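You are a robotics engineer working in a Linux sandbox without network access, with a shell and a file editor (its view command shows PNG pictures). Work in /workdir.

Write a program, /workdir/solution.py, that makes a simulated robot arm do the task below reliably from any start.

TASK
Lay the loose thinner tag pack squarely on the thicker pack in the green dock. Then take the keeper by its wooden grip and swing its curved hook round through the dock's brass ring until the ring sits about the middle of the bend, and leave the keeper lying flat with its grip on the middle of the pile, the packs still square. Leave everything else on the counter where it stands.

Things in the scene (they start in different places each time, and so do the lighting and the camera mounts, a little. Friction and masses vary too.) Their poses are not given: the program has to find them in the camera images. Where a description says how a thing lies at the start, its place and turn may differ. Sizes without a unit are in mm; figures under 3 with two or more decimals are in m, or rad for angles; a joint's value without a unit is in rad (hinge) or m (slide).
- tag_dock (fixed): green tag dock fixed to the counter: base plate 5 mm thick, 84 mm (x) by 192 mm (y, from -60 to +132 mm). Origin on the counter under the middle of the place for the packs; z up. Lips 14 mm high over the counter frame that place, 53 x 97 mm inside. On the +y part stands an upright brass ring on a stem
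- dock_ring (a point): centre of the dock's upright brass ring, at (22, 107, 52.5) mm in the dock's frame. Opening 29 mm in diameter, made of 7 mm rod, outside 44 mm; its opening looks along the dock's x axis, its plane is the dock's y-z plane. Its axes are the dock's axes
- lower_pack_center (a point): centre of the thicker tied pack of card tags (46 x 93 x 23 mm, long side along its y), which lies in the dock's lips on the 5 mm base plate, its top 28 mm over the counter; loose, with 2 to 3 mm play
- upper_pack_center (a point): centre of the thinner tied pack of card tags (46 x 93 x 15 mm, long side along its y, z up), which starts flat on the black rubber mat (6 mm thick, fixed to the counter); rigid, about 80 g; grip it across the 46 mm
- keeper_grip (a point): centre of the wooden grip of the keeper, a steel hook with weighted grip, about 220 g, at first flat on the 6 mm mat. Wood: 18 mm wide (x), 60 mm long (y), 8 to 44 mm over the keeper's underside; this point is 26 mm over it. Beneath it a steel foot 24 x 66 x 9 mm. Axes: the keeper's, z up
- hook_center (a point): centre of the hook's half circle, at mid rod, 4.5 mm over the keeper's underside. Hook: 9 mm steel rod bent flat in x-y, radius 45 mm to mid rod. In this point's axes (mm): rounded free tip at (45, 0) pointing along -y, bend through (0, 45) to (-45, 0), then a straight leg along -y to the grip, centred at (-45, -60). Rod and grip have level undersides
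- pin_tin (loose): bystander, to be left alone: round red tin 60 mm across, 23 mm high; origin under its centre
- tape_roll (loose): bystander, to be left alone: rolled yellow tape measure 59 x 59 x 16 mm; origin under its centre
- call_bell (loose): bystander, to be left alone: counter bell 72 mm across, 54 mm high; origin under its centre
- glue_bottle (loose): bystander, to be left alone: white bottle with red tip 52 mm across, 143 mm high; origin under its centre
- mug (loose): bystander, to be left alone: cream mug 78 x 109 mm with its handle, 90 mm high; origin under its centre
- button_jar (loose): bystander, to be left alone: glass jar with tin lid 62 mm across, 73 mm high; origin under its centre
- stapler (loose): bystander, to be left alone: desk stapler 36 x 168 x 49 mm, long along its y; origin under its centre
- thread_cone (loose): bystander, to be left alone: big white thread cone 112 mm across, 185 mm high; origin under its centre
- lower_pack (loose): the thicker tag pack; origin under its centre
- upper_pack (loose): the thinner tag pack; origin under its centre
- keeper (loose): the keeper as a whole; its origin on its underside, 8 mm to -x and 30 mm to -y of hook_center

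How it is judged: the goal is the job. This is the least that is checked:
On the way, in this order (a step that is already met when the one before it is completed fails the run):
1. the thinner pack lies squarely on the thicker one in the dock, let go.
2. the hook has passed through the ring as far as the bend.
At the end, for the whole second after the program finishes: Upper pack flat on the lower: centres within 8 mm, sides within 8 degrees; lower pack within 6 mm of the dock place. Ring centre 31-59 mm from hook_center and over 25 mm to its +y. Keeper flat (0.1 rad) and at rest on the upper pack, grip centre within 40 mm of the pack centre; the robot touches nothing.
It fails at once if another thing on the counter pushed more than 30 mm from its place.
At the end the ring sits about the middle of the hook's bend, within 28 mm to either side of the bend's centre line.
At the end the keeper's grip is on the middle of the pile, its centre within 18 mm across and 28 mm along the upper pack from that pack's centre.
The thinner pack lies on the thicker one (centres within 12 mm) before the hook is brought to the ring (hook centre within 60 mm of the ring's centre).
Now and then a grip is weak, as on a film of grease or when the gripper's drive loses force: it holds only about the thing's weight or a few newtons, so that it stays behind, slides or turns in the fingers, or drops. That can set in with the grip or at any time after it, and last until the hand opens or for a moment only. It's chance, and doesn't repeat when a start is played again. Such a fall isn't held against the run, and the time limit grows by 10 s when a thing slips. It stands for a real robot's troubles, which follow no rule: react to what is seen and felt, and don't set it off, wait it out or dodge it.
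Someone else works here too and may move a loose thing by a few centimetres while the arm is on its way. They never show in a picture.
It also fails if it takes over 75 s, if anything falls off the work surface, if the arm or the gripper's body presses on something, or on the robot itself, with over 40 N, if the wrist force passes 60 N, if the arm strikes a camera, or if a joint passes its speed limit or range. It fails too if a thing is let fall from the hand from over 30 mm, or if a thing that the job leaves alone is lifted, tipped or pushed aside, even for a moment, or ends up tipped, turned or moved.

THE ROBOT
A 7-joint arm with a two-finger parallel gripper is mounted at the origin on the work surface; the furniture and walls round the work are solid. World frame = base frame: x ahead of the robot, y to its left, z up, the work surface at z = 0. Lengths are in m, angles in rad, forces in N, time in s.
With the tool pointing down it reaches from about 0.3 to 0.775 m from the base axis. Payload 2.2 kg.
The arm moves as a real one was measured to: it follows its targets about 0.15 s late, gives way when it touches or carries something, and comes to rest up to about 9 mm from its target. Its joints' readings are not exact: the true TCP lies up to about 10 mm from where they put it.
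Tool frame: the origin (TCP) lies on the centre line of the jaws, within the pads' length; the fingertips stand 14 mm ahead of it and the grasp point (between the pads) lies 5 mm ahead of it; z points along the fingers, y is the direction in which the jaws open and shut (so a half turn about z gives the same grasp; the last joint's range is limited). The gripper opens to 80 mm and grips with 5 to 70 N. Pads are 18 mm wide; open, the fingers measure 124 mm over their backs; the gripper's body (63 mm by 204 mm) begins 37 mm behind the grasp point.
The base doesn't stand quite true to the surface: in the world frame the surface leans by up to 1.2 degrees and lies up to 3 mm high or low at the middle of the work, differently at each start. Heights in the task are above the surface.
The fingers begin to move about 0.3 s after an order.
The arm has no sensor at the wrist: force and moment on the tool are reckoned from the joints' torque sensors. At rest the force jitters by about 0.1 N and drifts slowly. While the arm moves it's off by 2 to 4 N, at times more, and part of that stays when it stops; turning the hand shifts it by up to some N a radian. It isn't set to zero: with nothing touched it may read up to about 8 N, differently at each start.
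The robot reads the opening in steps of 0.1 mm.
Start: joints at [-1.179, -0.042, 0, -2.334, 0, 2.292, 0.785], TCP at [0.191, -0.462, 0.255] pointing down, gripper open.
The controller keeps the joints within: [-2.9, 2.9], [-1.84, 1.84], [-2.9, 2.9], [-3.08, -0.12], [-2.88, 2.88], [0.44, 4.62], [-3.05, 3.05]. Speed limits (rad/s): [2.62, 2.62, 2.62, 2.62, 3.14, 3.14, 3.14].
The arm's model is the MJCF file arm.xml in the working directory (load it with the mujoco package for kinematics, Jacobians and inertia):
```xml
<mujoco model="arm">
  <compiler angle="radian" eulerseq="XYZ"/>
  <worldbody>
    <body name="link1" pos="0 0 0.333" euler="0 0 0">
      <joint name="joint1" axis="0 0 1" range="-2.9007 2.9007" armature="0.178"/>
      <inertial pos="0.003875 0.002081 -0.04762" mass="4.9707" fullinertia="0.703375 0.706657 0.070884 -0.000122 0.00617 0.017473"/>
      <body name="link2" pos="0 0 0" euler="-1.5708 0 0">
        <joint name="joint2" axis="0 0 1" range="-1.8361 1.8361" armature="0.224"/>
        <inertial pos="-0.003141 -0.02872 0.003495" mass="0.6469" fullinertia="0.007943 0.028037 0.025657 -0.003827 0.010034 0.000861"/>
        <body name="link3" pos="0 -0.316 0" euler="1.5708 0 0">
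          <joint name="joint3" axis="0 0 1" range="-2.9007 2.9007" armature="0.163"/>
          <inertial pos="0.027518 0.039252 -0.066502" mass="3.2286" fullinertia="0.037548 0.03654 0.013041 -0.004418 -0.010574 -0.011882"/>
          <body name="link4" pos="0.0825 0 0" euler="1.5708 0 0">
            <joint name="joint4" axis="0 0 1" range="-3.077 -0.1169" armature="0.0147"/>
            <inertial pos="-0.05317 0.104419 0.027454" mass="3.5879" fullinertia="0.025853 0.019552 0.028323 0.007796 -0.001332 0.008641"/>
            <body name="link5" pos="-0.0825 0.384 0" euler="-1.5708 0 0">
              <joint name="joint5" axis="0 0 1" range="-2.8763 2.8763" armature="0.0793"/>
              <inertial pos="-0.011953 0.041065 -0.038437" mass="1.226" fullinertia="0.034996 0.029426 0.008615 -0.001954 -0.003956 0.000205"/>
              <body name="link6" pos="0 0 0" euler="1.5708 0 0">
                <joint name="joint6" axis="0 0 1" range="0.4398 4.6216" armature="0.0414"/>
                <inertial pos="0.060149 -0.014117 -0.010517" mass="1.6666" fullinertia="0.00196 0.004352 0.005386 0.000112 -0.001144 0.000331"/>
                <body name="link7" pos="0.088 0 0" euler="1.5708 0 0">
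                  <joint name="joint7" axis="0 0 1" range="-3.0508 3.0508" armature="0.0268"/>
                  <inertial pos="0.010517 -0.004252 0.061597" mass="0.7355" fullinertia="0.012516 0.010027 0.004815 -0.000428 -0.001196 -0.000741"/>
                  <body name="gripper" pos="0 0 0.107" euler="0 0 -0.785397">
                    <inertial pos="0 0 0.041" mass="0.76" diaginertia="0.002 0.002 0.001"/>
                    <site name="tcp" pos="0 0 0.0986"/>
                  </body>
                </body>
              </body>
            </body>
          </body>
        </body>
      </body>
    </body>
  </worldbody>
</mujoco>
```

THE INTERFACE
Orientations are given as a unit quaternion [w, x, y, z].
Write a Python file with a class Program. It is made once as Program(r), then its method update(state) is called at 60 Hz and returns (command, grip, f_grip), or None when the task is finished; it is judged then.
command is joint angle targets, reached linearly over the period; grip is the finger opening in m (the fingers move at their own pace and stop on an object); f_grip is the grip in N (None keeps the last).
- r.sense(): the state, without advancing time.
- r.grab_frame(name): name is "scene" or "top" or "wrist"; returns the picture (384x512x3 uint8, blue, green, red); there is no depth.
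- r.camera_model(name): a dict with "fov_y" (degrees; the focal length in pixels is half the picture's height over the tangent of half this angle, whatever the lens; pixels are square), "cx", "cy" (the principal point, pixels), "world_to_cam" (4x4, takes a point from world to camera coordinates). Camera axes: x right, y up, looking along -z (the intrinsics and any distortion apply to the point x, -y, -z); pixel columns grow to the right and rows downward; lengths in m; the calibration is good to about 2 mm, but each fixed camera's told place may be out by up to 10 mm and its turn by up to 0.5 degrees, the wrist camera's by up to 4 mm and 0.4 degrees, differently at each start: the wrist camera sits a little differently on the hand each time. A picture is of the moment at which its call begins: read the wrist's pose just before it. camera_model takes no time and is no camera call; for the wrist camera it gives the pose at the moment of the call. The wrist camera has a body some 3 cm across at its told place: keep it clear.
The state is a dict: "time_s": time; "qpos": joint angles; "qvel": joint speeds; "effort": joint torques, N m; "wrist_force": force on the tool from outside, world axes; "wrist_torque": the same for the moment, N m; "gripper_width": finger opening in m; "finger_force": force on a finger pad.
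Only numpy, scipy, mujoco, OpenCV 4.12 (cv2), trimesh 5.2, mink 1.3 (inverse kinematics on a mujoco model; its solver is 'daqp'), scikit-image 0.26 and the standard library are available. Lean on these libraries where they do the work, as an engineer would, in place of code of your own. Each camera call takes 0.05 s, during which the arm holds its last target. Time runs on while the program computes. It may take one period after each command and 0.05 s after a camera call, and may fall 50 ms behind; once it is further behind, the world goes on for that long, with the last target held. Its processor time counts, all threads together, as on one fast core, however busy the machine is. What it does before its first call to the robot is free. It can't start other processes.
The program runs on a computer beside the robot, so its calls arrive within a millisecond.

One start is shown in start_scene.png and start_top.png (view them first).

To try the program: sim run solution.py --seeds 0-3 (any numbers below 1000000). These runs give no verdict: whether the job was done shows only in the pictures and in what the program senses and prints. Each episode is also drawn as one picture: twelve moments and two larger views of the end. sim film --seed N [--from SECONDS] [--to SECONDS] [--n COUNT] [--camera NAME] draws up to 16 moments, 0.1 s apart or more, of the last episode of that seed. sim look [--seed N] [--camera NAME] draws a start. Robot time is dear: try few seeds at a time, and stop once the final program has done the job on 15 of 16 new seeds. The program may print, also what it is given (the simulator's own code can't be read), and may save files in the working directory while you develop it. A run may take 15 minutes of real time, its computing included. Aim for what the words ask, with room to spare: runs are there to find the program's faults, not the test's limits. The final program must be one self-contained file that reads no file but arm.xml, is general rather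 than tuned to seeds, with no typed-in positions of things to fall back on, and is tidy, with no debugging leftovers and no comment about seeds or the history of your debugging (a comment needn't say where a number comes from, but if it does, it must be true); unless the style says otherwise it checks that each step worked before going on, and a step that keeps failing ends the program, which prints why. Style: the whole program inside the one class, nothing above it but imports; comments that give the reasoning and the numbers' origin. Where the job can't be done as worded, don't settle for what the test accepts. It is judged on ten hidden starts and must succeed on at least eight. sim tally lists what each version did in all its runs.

View /workdir/start_scene.png

View /workdir/start_top.png

```bash
cd /workdir; ls -la; sim --help; sim run --help; sim look --help; sim film --help; nproc; python -V
```

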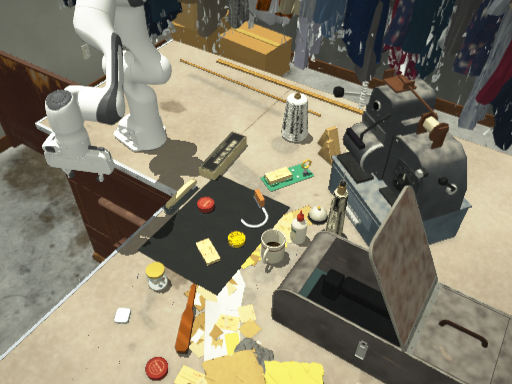

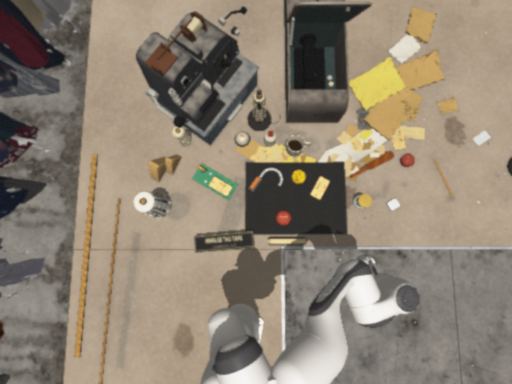

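```text
total 580
drwxr-xr-x  3 agent agent   4096 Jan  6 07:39 .
drwxr-xr-x 23 root  root    4096 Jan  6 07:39 ..
-rw-r--r--  1 agent agent   2540 Jan  1  1970 arm.xml
drwxr-xr-x  2 agent agent   4096 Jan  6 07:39 pics
-rw-r--r--  1 agent agent 310367 Jan  1  1970 start_scene.png
-rw-r--r--  1 agent agent 264629 Jan  1  1970 start_top.png
usage: sim [-h] {run,look,film,tally} ...

positional arguments:
  {run,look,film,tally}

options:
  -h, --help            show this help message and exit
usage: sim run [-h] [--seeds SEEDS] [--film] program

positional arguments:
  program

options:
  -h, --help     show this help message and exit
  --seeds SEEDS
  --film
usage: sim look [-h] [--seed SEED] [--camera CAMERA]

options:
  -h, --help       show this help message and exit
  --seed SEED
  --camera CAMERA
usage: sim film [-h] [--seed SEED] [--from START] [--to STOP] [--n N]
                [--camera CAMERA]

options:
  -h, --help       show this help message and exit
  --seed SEED
  --from START
  --to STOP
  --n N
  --camera CAMERA
4
Python 3.13.15
```

```bash
cd /workdir; for s in 1 2 3 4 5 6; do sim look --seed $s --camera top; done; sim look --seed 1 --camera wrist; sim look --seed 1; ls pics; sim tally
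```

```text
picture: /workdir/pics/look_1.png
picture: /workdir/pics/look_2.png
picture: /workdir/pics/look_3.png
picture: /workdir/pics/look_4.png
picture: /workdir/pics/look_5.png
picture: /workdir/pics/look_6.png
picture: /workdir/pics/look_7.png
picture: /workdir/pics/look_8.png
look_1.png
look_2.png
look_3.png
look_4.png
look_5.png
look_6.png
look_7.png
look_8.png
no runs yet
```

```bash
cd /workdir; python -c "
import cv2,numpy as np
ims=[cv2.imread(f'pics/look_{i}.png') for i in range(1,9)]
print([i.shape for i in ims])
c=[cv2.resize(i[90:270,130:400],None,fx=2.4,fy=2.4,interpolation=cv2.INTER_CUBIC) for i in ims[:6]]
cv2.imwrite('m.png',np.vstack([np.hstack(c[:3]),np.hstack(c[3:])]))
cv2.imwrite('m2.png',np.hstack(ims[6:]))
"
```

View /workdir/m.png

View /workdir/m2.png

```text
[(384, 512, 3), (384, 512, 3), (384, 512, 3), (384, 512, 3), (384, 512, 3), (384, 512, 3), (384, 512, 3), (384, 512, 3)]
```

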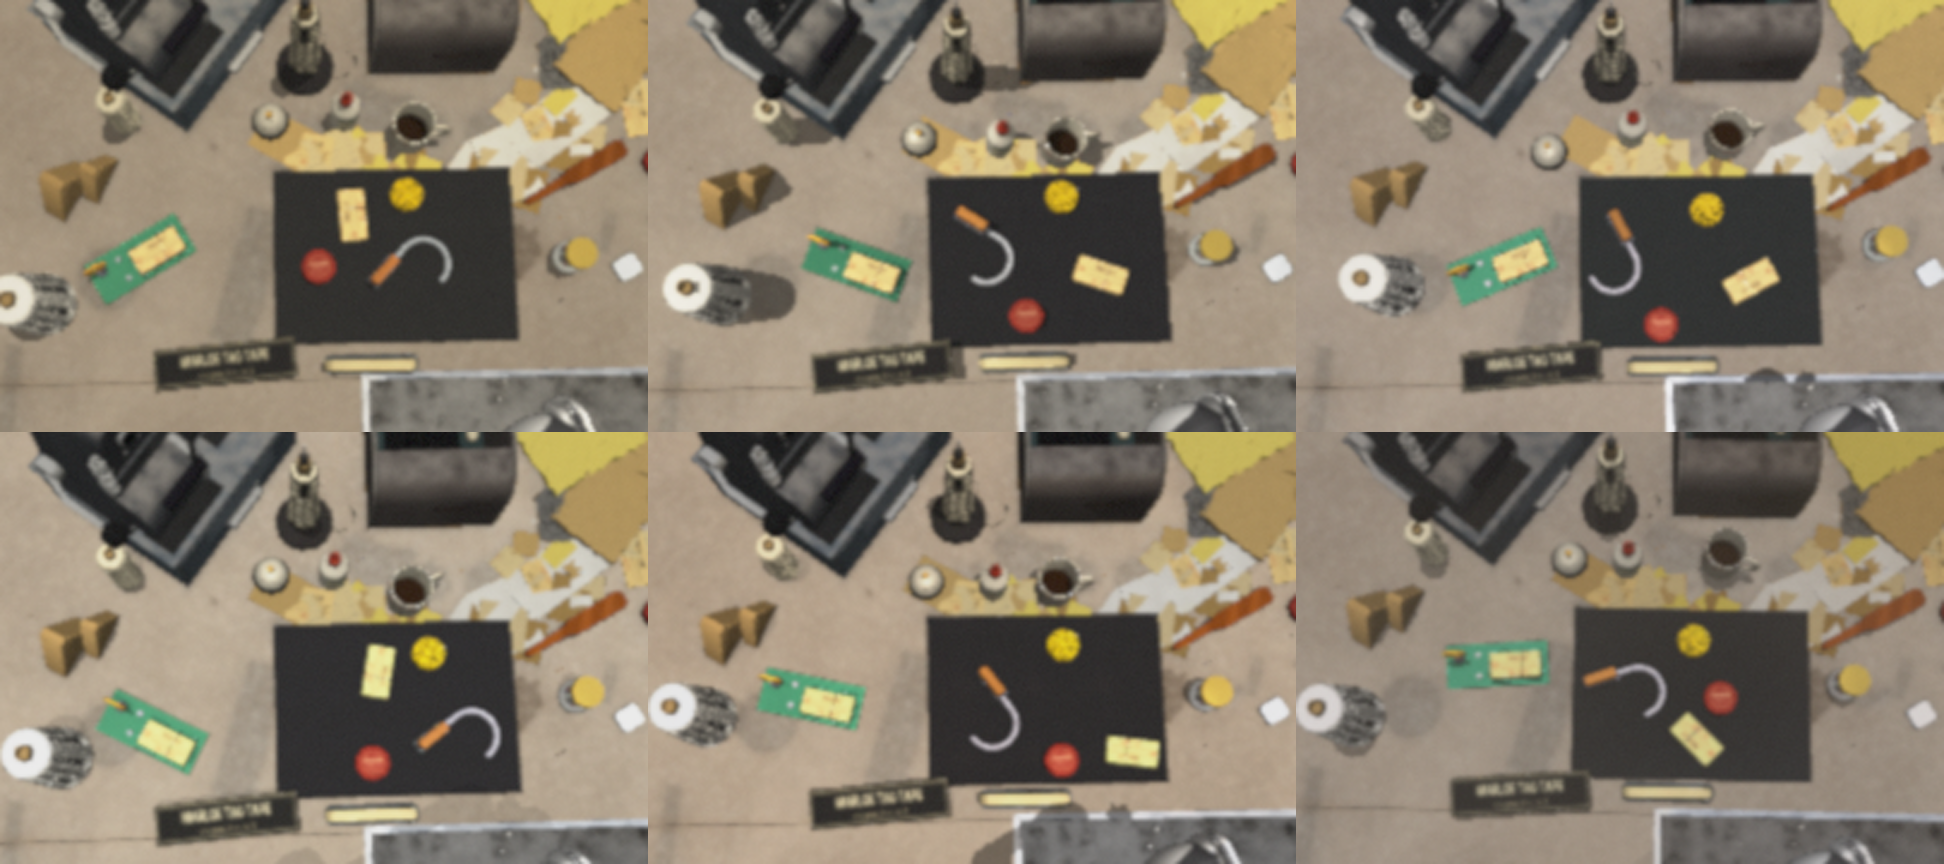

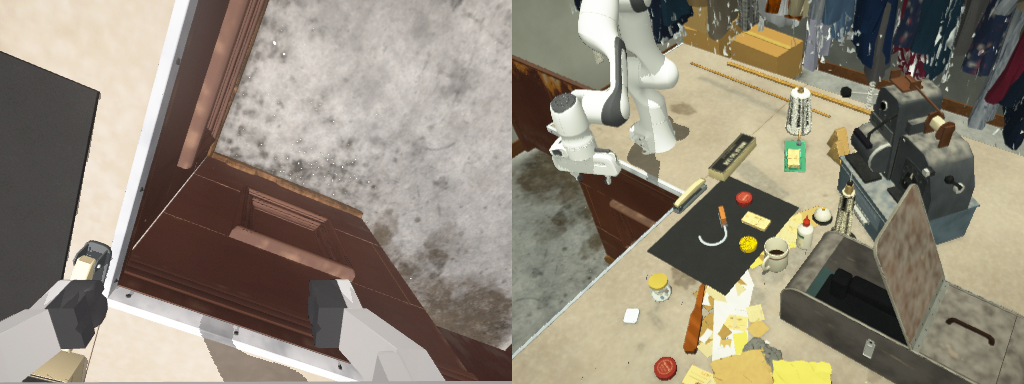

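```bash
cd /workdir; mkdir -p dev data; cat > dev/p0.py <<'E'
import numpy as np, pickle, mujoco
class Program:
    def __init__(s,r):
        s.r=r
    def update(s,st):
        np.set_printoptions(precision=4,suppress=True)
        print(st)
        m=mujoco.MjModel.from_xml_path('arm.xml');d=mujoco.MjData(m);d.qpos[:]=st['qpos'];mujoco.mj_forward(m,d)
        T=np.eye(4);T[:3,:3]=d.site_xmat[0].reshape(3,3);T[:3,3]=d.site_xpos[0];print(T)
        for n in ('scene','top','wrist'):
            c=s.r.camera_model(n);print(n,c);print(np.linalg.inv(c['world_to_cam']))
        print(np.linalg.inv(T)@np.linalg.inv(c['world_to_cam']))
        return None
E
sim run dev/p0.py --seeds 1; sim tally
```

```text
seed 1: ran (1.3 s)
  peaks (forces smoothed over 0.04 s; joint_speed as a share of its limit): {'wrist_N': 0.07, 'joint_speed': 0.0}
  printed:
    {'time_s': 0.0, 'qpos': array([-1.1791, -0.0426,  0.0001, -2.3354,  0.    ,  2.2922,  0.7854]), 'qvel': array([-0.0006, -0.0002,  0.001 ,  0.0008,  0.0006,  0.0005,  0.0004]), 'effort': array([  1.0718, -27.0519,   1.0999,  20.4953,   0.5051,   2.1216,
             0.0436]), 'wrist_force': array([-0.0693, -3.1898, -0.9763]), 'wrist_torque': array([ 0.0004, -0.0025, -0.0297]), 'finger_force': 0.0, 'gripper_width': 0.0805}
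    [[ 0.3819 -0.9242 -0.0002  0.1908]
     [-0.9242 -0.3819  0.0006 -0.4617]
     [-0.0006 -0.     -1.      0.2547]
     [ 0.      0.      0.      1.    ]]
    scene {'fov_y': 43.77939814438034, 'cx': 254.6060789130917, 'cy': 192.28513430018174, 'world_to_cam': array([[ 0.8393,  0.5435, -0.012 , -0.4535],
           [-0.3686,  0.5851,  0.7224,  0.2071],
           [ 0.3997, -0.6019,  0.6914, -2.0045],
           [ 0.    ,  0.    ,  0.    ,  1.    ]])}
    [[ 0.8393 -0.3686  0.3997  1.2581]
     [ 0.5435  0.5851 -0.6019 -1.0812]
     [-0.012   0.7224  0.6914  1.2308]
     [ 0.      0.      0.      1.    ]]
    top {'fov_y': 63.57068364020298, 'cx': 258.1680735436195, 'cy': 191.69629351076915, 'world_to_cam': array([[-0.019 , -0.9998,  0.0032, -0.058 ],
           [ 0.9947, -0.0186,  0.1015, -0.5329],
           [-0.1014,  0.0051,  0.9948, -1.3129],
           [ 0.    ,  0.    ,  0.    ,  1.    ]])}
    [[-0.019   0.9947 -0.1014  0.3959]
     [-0.9998 -0.0186  0.0051 -0.0612]
     [ 0.0032  0.1015  0.9948  1.3604]
     [ 0.      0.      0.      1.    ]]
    wrist {'fov_y': 67.8477738379328, 'cx': 257.56196370520036, 'cy': 189.5181853725001, 'world_to_cam': array([[-0.9243, -0.3816, -0.0006, -0.0169],
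           [ 0.3575, -0.8653, -0.3513, -0.4215],
           [ 0.1336, -0.325 ,  0.9362, -0.5145],
           [ 0.    ,  0.    ,  0.    ,  1.    ]])}
    [[-0.9243  0.3575  0.1336  0.2038]
     [-0.3816 -0.8653 -0.325  -0.5384]
     [-0.0006 -0.3513  0.9362  0.3336]
     [ 0.      0.      0.      1.    ]]
    [[-0.0003  0.9365  0.3508  0.0758]
     [ 1.      0.      0.0006  0.0173]
     [ 0.0006  0.3508 -0.9365 -0.0789]
     [ 0.      0.      0.      1.    ]]
1 run
version 1, dev/p0.py: 1 runs, on seeds 1; peak wrist force 0 N, highest fall 0 mm, largest shift of a thing to be left alone 0 mm
The program as it stands hasn't run.
```

```bash
cd /workdir; cat > dev/t1.py <<'E'
import cv2,numpy as np,mujoco,mink
W=np.array([[-0.019 , -0.9998,  0.0032, -0.058 ],[ 0.9947, -0.0186,  0.1015, -0.5329],[-0.1014,  0.0051,  0.9948, -1.3129],[0,0,0,1]])
C=np.linalg.inv(W);f=192/np.tan(np.radians(63.57/2))
def bp(u,v,z):
    d=C[:3,:3]@[(u-258.2)/f,-(v-191.7)/f,-1];return (C[:3,3]+d*(z-C[2,3])/d[2]).round(3)
im=cv2.imread('pics/look_1.png');h=cv2.cvtColor(im,cv2.COLOR_BGR2HSV)
for n,(u,v,z) in dict(mat0=(275,172,0),mat1=(517,338,0),dock=(120,280,0),ring=(95,268,.05),cone=(45,308,0),wedge=(60,200,0),pack=(352,205,.02),lp=(160,250,.03),wood=(385,270,.05),hook=(425,238,.01),tape=(407,195,.02),tin=(318,272,.03),glue=(345,112,0),mug=(412,135,0),bell=(270,122,0),stap=(370,365,.04),box=(225,365,.03),tab=(230,230,0),mat=(450,300,0),stand=(305,70,0),st2=(122,120,0),mach=(187,130,0),case=(430,72,0)).items():
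    u=130+u/2.4;v=90+v/2.4;print(n,bp(u,v,z),h[int(v),int(u)],im[int(v),int(u)])
m=mujoco.MjModel.from_xml_path('arm.xml');c=mink.Configuration(m)
for p in ([.45,-.2,.04],[.6,-.05,.04],[.55,.2,.08]):
  for q3 in (0,.4,.8,-.4,-.8):
    c.update(np.array([0,0,0,-2.3,0,2.3,.785]))
    t=mink.FrameTask('tcp','site',1,1);t.set_target(mink.SE3.from_rotation_and_translation(mink.SO3.from_matrix(np.diag([1.,-1,-1])),np.array(p)))
    po=mink.PostureTask(m,np.array([0,0,.05,0,0,0,0])+1e-4);po.set_target(np.array([0,0,q3,-2.3,0,2.3,.785]))
    for i in range(50): c.integrate_inplace(mink.solve_ik(c,[t,po],1,'daqp',1e-4),1)
    print(p,np.degrees(c.q).round(0))
E
python dev/t1.py
```

```text
mat0 [ 0.67 -0.01  0.  ] [ 17  50 107] [ 86  98 107]
mat1 [ 0.356 -0.445  0.   ] [16 46 83] [68 76 83]
dock [0.475 0.276 0.   ] [ 72 116 147] [106 147  80]
ring [0.494 0.308 0.05 ] [ 20 170 182] [ 61 141 182]
cone [0.426 0.412 0.   ] [ 25  28 102] [ 91 100 102]
wedge [0.625 0.388 0.   ] [ 18 126 127] [ 64 102 127]
pack [ 0.602 -0.15   0.02 ] [ 22 107 227] [132 202 227]
lp [0.526 0.197 0.03 ] [ 22 111 227] [128 201 227]
wood [ 0.481 -0.204  0.05 ] [ 14 172 194] [ 63 122 194]
hook [ 0.541 -0.283  0.01 ] [ 38   7 154] [150 154 153]
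tape [ 0.619 -0.251  0.02 ] [ 24 225 223] [ 26 186 223]
tin [ 0.481 -0.086  0.03 ] [  5 163 172] [ 62  81 172]
glue [ 0.782 -0.143  0.   ] [ 21  48 163] [132 154 163]
mug [ 0.736 -0.267 -0.   ] [ 12 136  47] [22 32 47]
bell [ 0.765 -0.002  0.   ] [ 22  51 184] [147 174 184]
stap [ 0.315 -0.173  0.04 ] [ 23  90 222] [144 203 222]
box [0.319 0.082 0.03 ] [17 34 53] [46 50 53]
tab [0.563 0.074 0.   ] [ 16  56 159] [124 143 159]
mat [ 0.427 -0.326  0.   ] [15 20 50] [46 48 50]
stand [ 0.864 -0.069  0.   ] [22 57 67] [52 63 67]
st2 [0.774 0.274 0.   ] [ 23  56 110] [ 86 104 110]
mach [0.753 0.153 0.   ] [20 39 98] [83 93 98]
case [ 0.856 -0.305  0.   ] [18 48 80] [65 74 80]
[0.45, -0.2, 0.04] [ -24.   25.   -0. -137.   -0.  162.   21.]
[0.45, -0.2, 0.04] [ -51.   28.   23. -136.  -30.  159.   43.]
[0.45, -0.2, 0.04] [ -76.   38.   46. -133.  -56.  148.   60.]
[0.45, -0.2, 0.04] [   3.   28.  -23. -136.   30.  159.   -1.]
[0.45, -0.2, 0.04] [  28.   38.  -46. -133.   56.  148.  -18.]
[0.6, -0.05, 0.04] [  -5.   36.   -0. -114.   -0.  151.   40.]
[0.6, -0.05, 0.04] [ -28.   39.   23. -113.  -27.  147.   58.]
[0.6, -0.05, 0.04] [ -50.   50.   46. -110.  -53.  137.   73.]
[0.6, -0.05, 0.04] [  19.   39.  -23. -113.   27.  147.   22.]
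[0.6, -0.05, 0.04] [  40.   50.  -46. -110.   53.  137.    7.]
[0.55, 0.2, 0.08] [  20.   29.    0. -119.   -0.  148.   65.]
[0.55, 0.2, 0.08] [  -3.   32.   23. -119.  -22.  146.   80.]
[0.55, 0.2, 0.08] [ -25.   41.   46. -116.  -45.  138.   94.]
[0.55, 0.2, 0.08] [  43.   32.  -23. -119.   22.  146.   50.]
[0.55, 0.2, 0.08] [  65.   41.  -46. -116.   45.  138.   36.]
```

```bash
cd /workdir; cat > dev/p1.py <<'E'
import numpy as np, pickle, mujoco, mink, cv2, time
from scipy.spatial.transform import Rotation
class Program:
    def __init__(s,r):
        s.r=r; s.m=mujoco.MjModel.from_xml_path('arm.xml'); s.c=mink.Configuration(s.m); s.d=mujoco.MjData(s.m)
        s.t=mink.FrameTask('tcp','site',1,1); s.po=mink.PostureTask(s.m,np.array([0,0,.05,0,0,0,0])+1e-4)
        s.po.set_target(np.array([0,0,0,-2.3,0,2.3,.785]))
        s.g=s.run(); s.log=[]; s.fr=[]; s.w=.08; s.f=40; s.bias=np.zeros(7)
    def fk(s,q):
        s.d.qpos[:]=q;mujoco.mj_kinematics(s.m,s.d);T=np.eye(4);T[:3,:3]=s.d.site_xmat[0].reshape(3,3);T[:3,3]=s.d.site_xpos[0];return T
    def ik(s,p):
        R=Rotation.from_euler('z',p[3]).as_matrix()@np.diag([1.,-1,-1])
        s.t.set_target(mink.SE3.from_rotation_and_translation(mink.SO3.from_matrix(R),p[:3]))
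        for i in range(2): s.c.integrate_inplace(mink.solve_ik(s.c,[s.t,s.po],1,'daqp',1e-4),1)
        s.p=p
    def move(s,p):
        p=np.array(p,float);p0=s.p.copy();T=max(.5,np.linalg.norm((p-p0)[:3])/.3,abs(p[3]-p0[3])/1.3);n=int(T*60)
        for i in range(1,n+1):
            u=i/n;s.ik(p0+(p-p0)*u**3*(10-15*u+6*u*u));yield
    def wait(s,t,integ=False):
        for i in range(int(t*60)):
            if integ: s.bias+=.06*(s.c.q-s.st['qpos'])
            yield
    def snap(s,n,tag):
        st=s.r.sense();c=s.r.camera_model(n);im=s.r.grab_frame(n);s.fr.append(dict(n=n,tag=tag,im=im,c=c,T=s.fk(st['qpos']),st=st));return im,c
    def bp(s,c,uv,z):
        C=np.linalg.inv(c['world_to_cam']);f=192/np.tan(np.radians(c['fov_y']/2))
        d=np.stack([(uv[:,0]-c['cx'])/f,-(uv[:,1]-c['cy'])/f,-np.ones(len(uv))],1)@C[:3,:3].T
        return C[:3,3]+d*((z-C[2,3])/d[:,2:])
    def run(s):
        s.c.update(s.st['qpos']);T=s.fk(s.st['qpos']);s.p=np.r_[T[:3,3],np.arctan2(T[1,0],T[0,0])]
        im,c=s.snap('top','top');s.snap('scene','scene');s.snap('wrist','start')
        h=cv2.cvtColor(im,cv2.COLOR_BGR2HSV).reshape(-1,3).astype(int);v,u=np.mgrid[:384,:512];P=s.bp(c,np.c_[u.ravel(),v.ravel()],.02)
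        H,S,V=h.T;mat=(P[:,0]>.37)&(P[:,0]<.65)&(P[:,1]>-.43)&(P[:,1]<-.02)
        def blob(m):
            n,l,st,_=cv2.connectedComponentsWithStats(m.reshape(384,512).astype('u1'));return P[l.ravel()==1+st[1:,4].argmax()][:,:2]
        dock=blob((H>60)&(H<90)&(S>70)&(V>70)&(P[:,0]>.35)&(P[:,0]<.7)&(abs(P[:,1]-.22)<.25))
        pack=blob(mat&(H>18)&(H<36)&(S>60)&(S<150)&(V>140));wood=blob(mat&(H>9)&(H<18)&(S>120)&(V>120))
        hook=blob(mat&(S<40)&(V>110))
        ax=lambda p:np.linalg.svd(p-p.mean(0))[2][0]
        a=ax(pack);py=np.arctan2(a[1],a[0]);py=(py+np.pi/2)%np.pi-np.pi/2
        a=ax(wood);a*=np.sign(a@(hook.mean(0)-wood.mean(0)));ky=np.arctan2(a[1],a[0]);ky=max(ky,-2.35)
        a=ax(dock);a*=np.sign(a[1]);dy=np.arctan2(a[1],a[0]);dc=dock.mean(0)-a*.045
        print(pack.mean(0),py,wood.mean(0),ky,dc,dy)
        for tag,p in [('survey',[.48,-.2,.28,0]),('pack1',[*pack.mean(0),.14,py]),('pack2',[*pack.mean(0),.07,py]),('up',[*pack.mean(0),.14,py]),
              ('k1',[*wood.mean(0),.15,ky]),('k2',[*wood.mean(0),.09,ky]),('up',[*wood.mean(0),.16,ky]),
              ('d1',[*dc,.16,dy]),('d2',[*dc,.09,dy]),('d3',[*(dc+.08*np.array([a[1],-a[0]])+.017*a),.11,dy+1.57])]:
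            yield from s.move(p)
            if tag=='up':continue
            yield from s.wait(.4); s.snap('wrist',tag)
            if tag in('pack2','d2'): yield from s.wait(1.,True); s.snap('wrist',tag)
            if tag=='survey':
                for w in (.046,.018,.08):
                    s.w=w;yield from s.wait(1.); s.snap('wrist','w%g'%w)
        pickle.dump((s.fr,s.log),open('data/p1_%d.pk'%(time.time()*1000%1e8),'wb'))
    def update(s,st):
        s.st=st
        try: next(s.g)
        except StopIteration: return None
        s.log.append((st,s.c.q.copy(),s.bias.copy(),s.w))
        return s.c.q+s.bias,s.w,s.f
E
sim run dev/p1.py --seeds 1-2; ls data
```

```text
seed 1: ran (18.85 s)
  peaks (forces smoothed over 0.04 s; joint_speed as a share of its limit): {'wrist_N': 4.31, 'joint_speed': 0.65}
  printed:
    [ 0.58535535 -0.14821426] 0.0632472499826755 [ 0.48563359 -0.20535067] -0.7905363346018921 [0.53113644 0.21422412] 2.2162424133597325
seed 2: ran (21.52 s)
  peaks (forces smoothed over 0.04 s; joint_speed as a share of its limit): {'wrist_N': 2.6, 'joint_speed': 0.7}; upsets: ['upper_pack was moved 19 mm at 5.7 s']
  printed:
    [ 0.49315103 -0.33008014] 1.2170250785466061 [ 0.60736372 -0.09640075] -2.1841349586759655 [0.52360319 0.09289719] 1.3198732126047066
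seed 1 drawn, picture: /workdir/pics/film_3_1.png
seed 2 drawn, picture: /workdir/pics/film_3_2.png
2 run
p1_21322419.pk
p1_21324456.pk
```

```bash
cd /workdir; cat > dev/show.py <<'E'
import pickle,sys,cv2,numpy as np
fr=pickle.load(open(sys.argv[1],'rb'))[0]
fr=[f for f in fr if f['n']=='wrist']
if len(sys.argv)>2: fr=fr[int(sys.argv[2]):int(sys.argv[3])]
ims=[]
for f in fr:
    i=f['im'].copy();cv2.putText(i,f['tag'],(5,20),0,.6,(0,0,255),2);ims.append(i)
while len(ims)%4: ims.append(ims[0]*0)
cv2.imwrite('m.png',np.vstack([np.hstack(ims[i:i+4]) for i in range(0,len(ims),4)]))
E
python dev/show.py data/p1_21324456.pk; mv m.png m2.png;python dev/show.py data/p1_21322419.pk
```

View /workdir/m.png

View /workdir/m2.png

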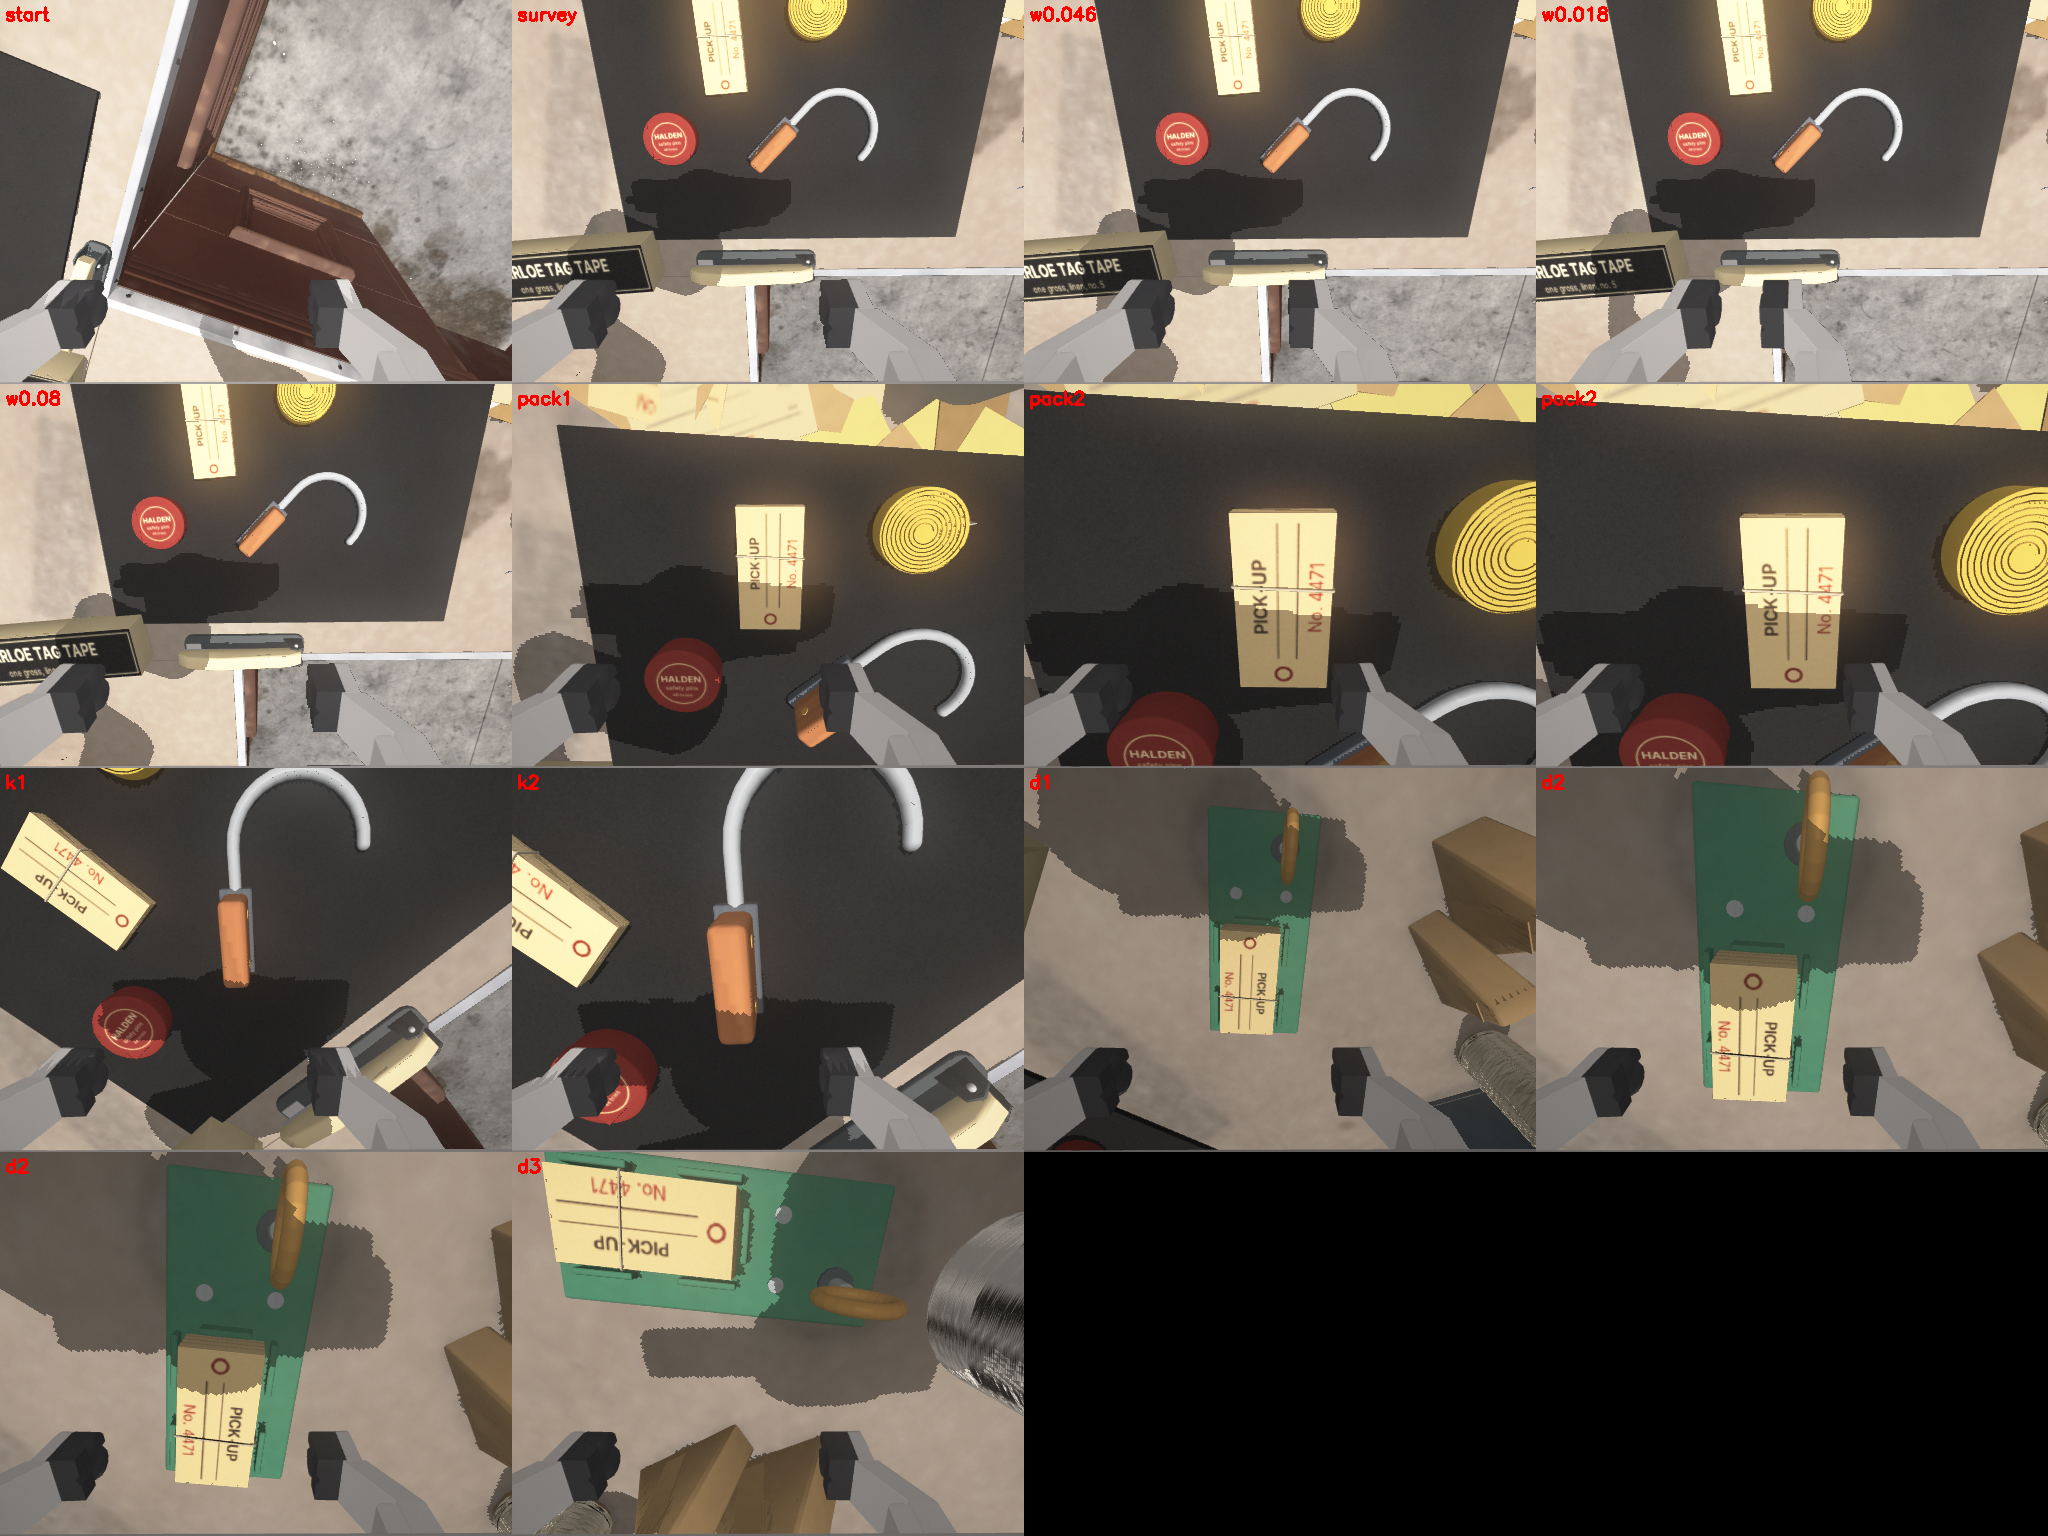

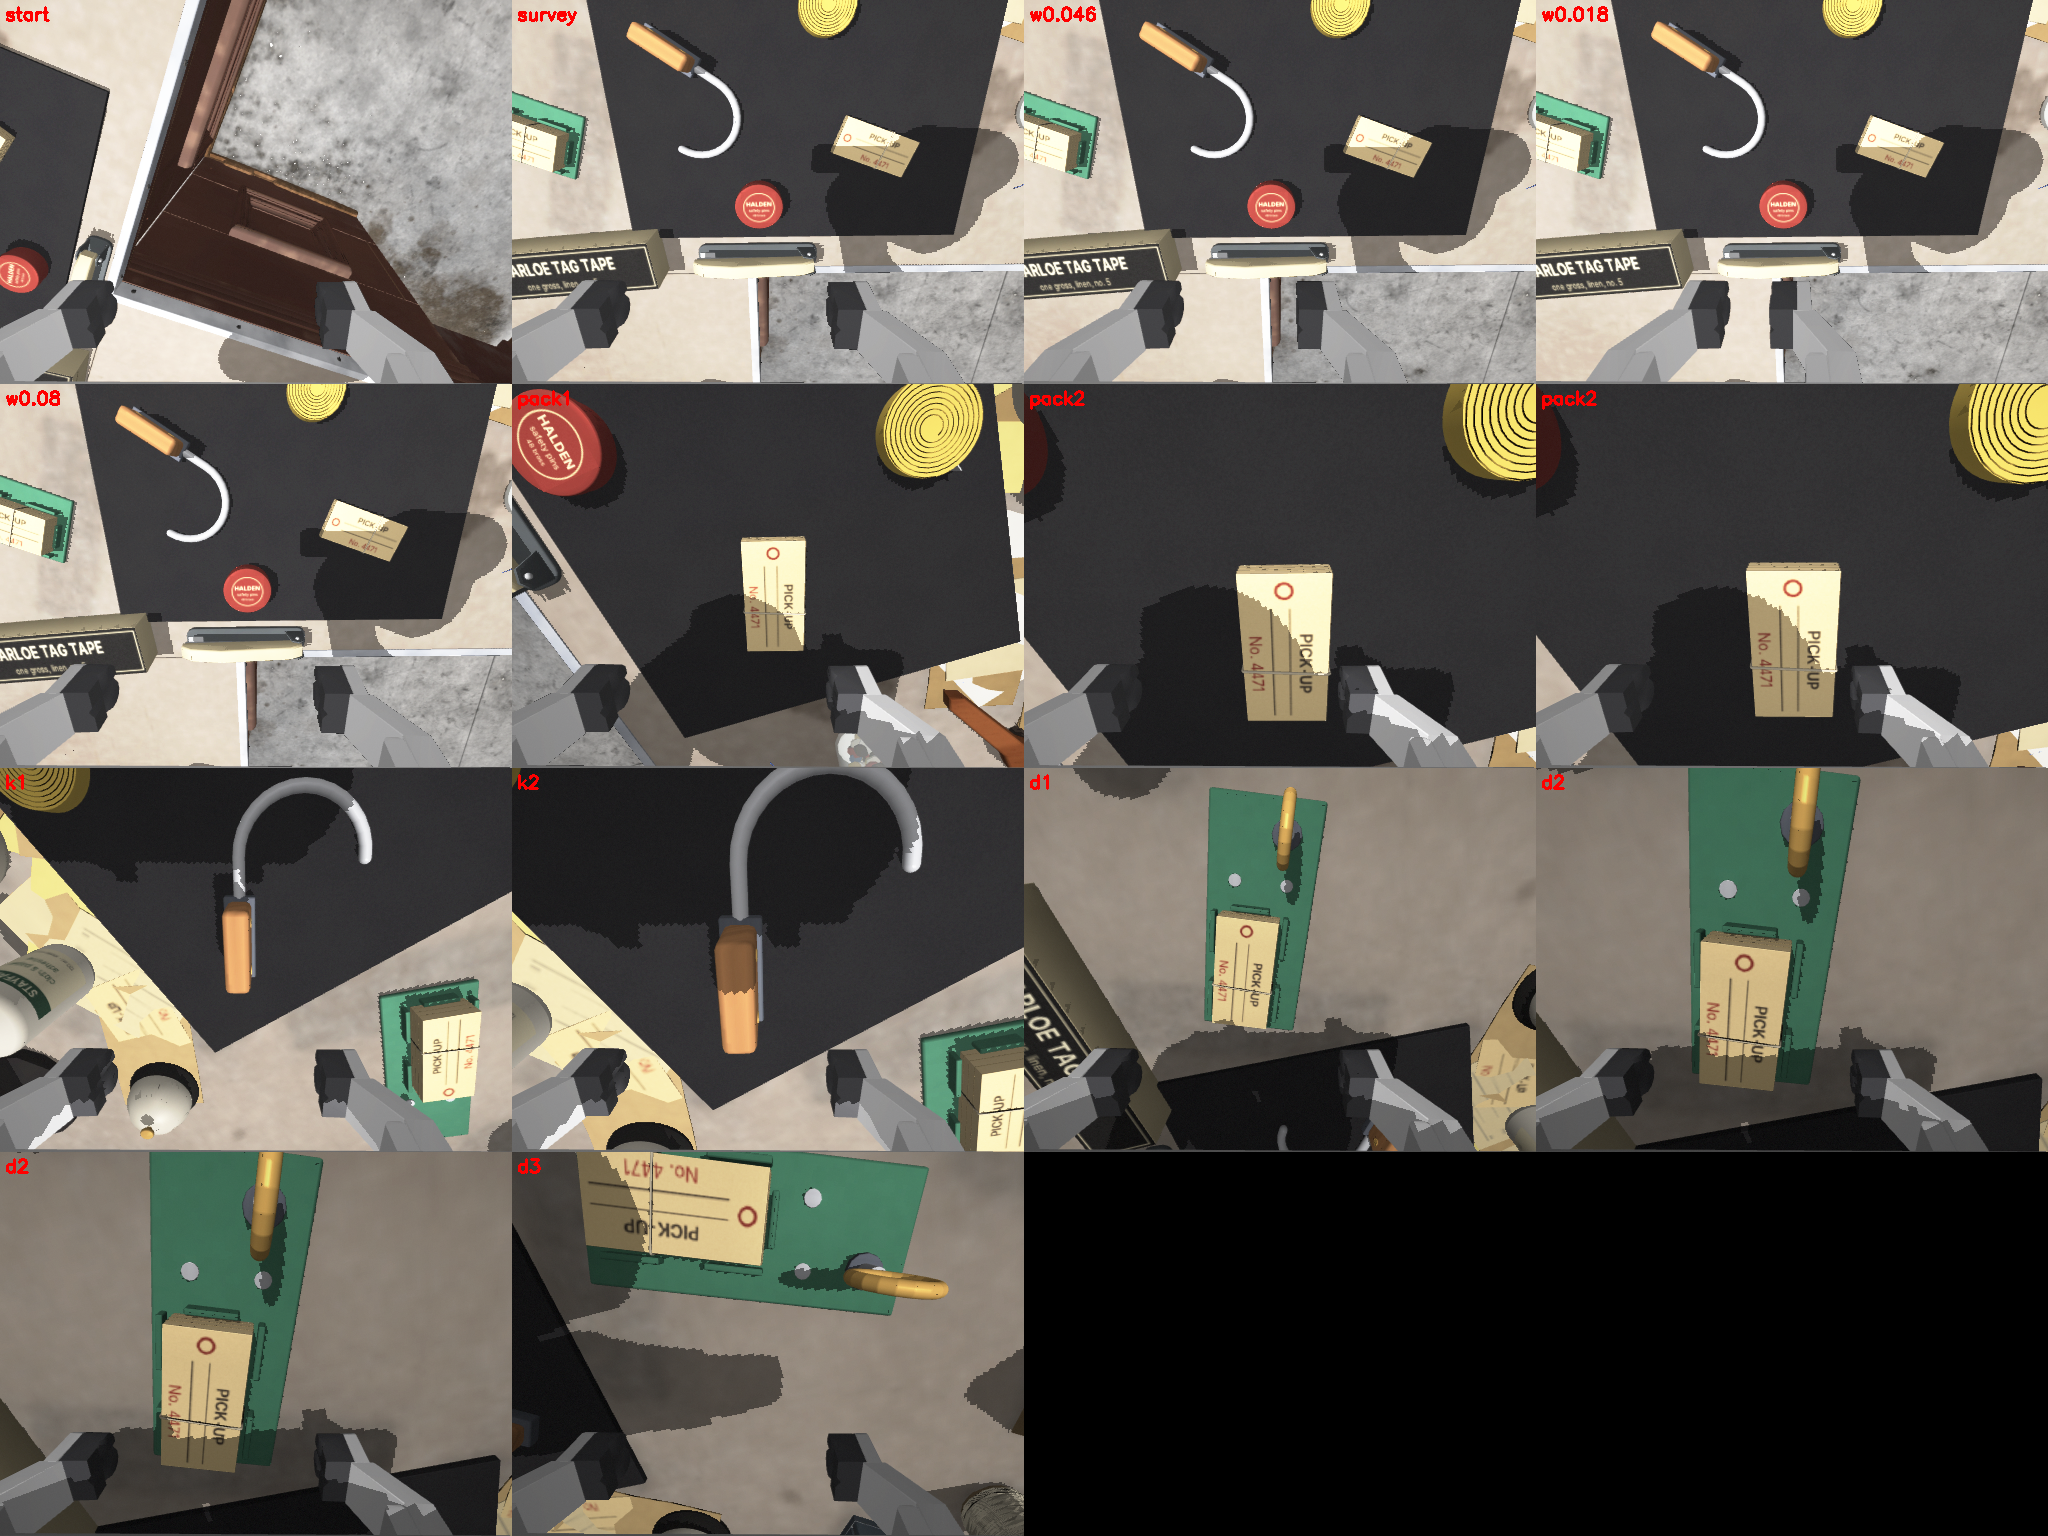

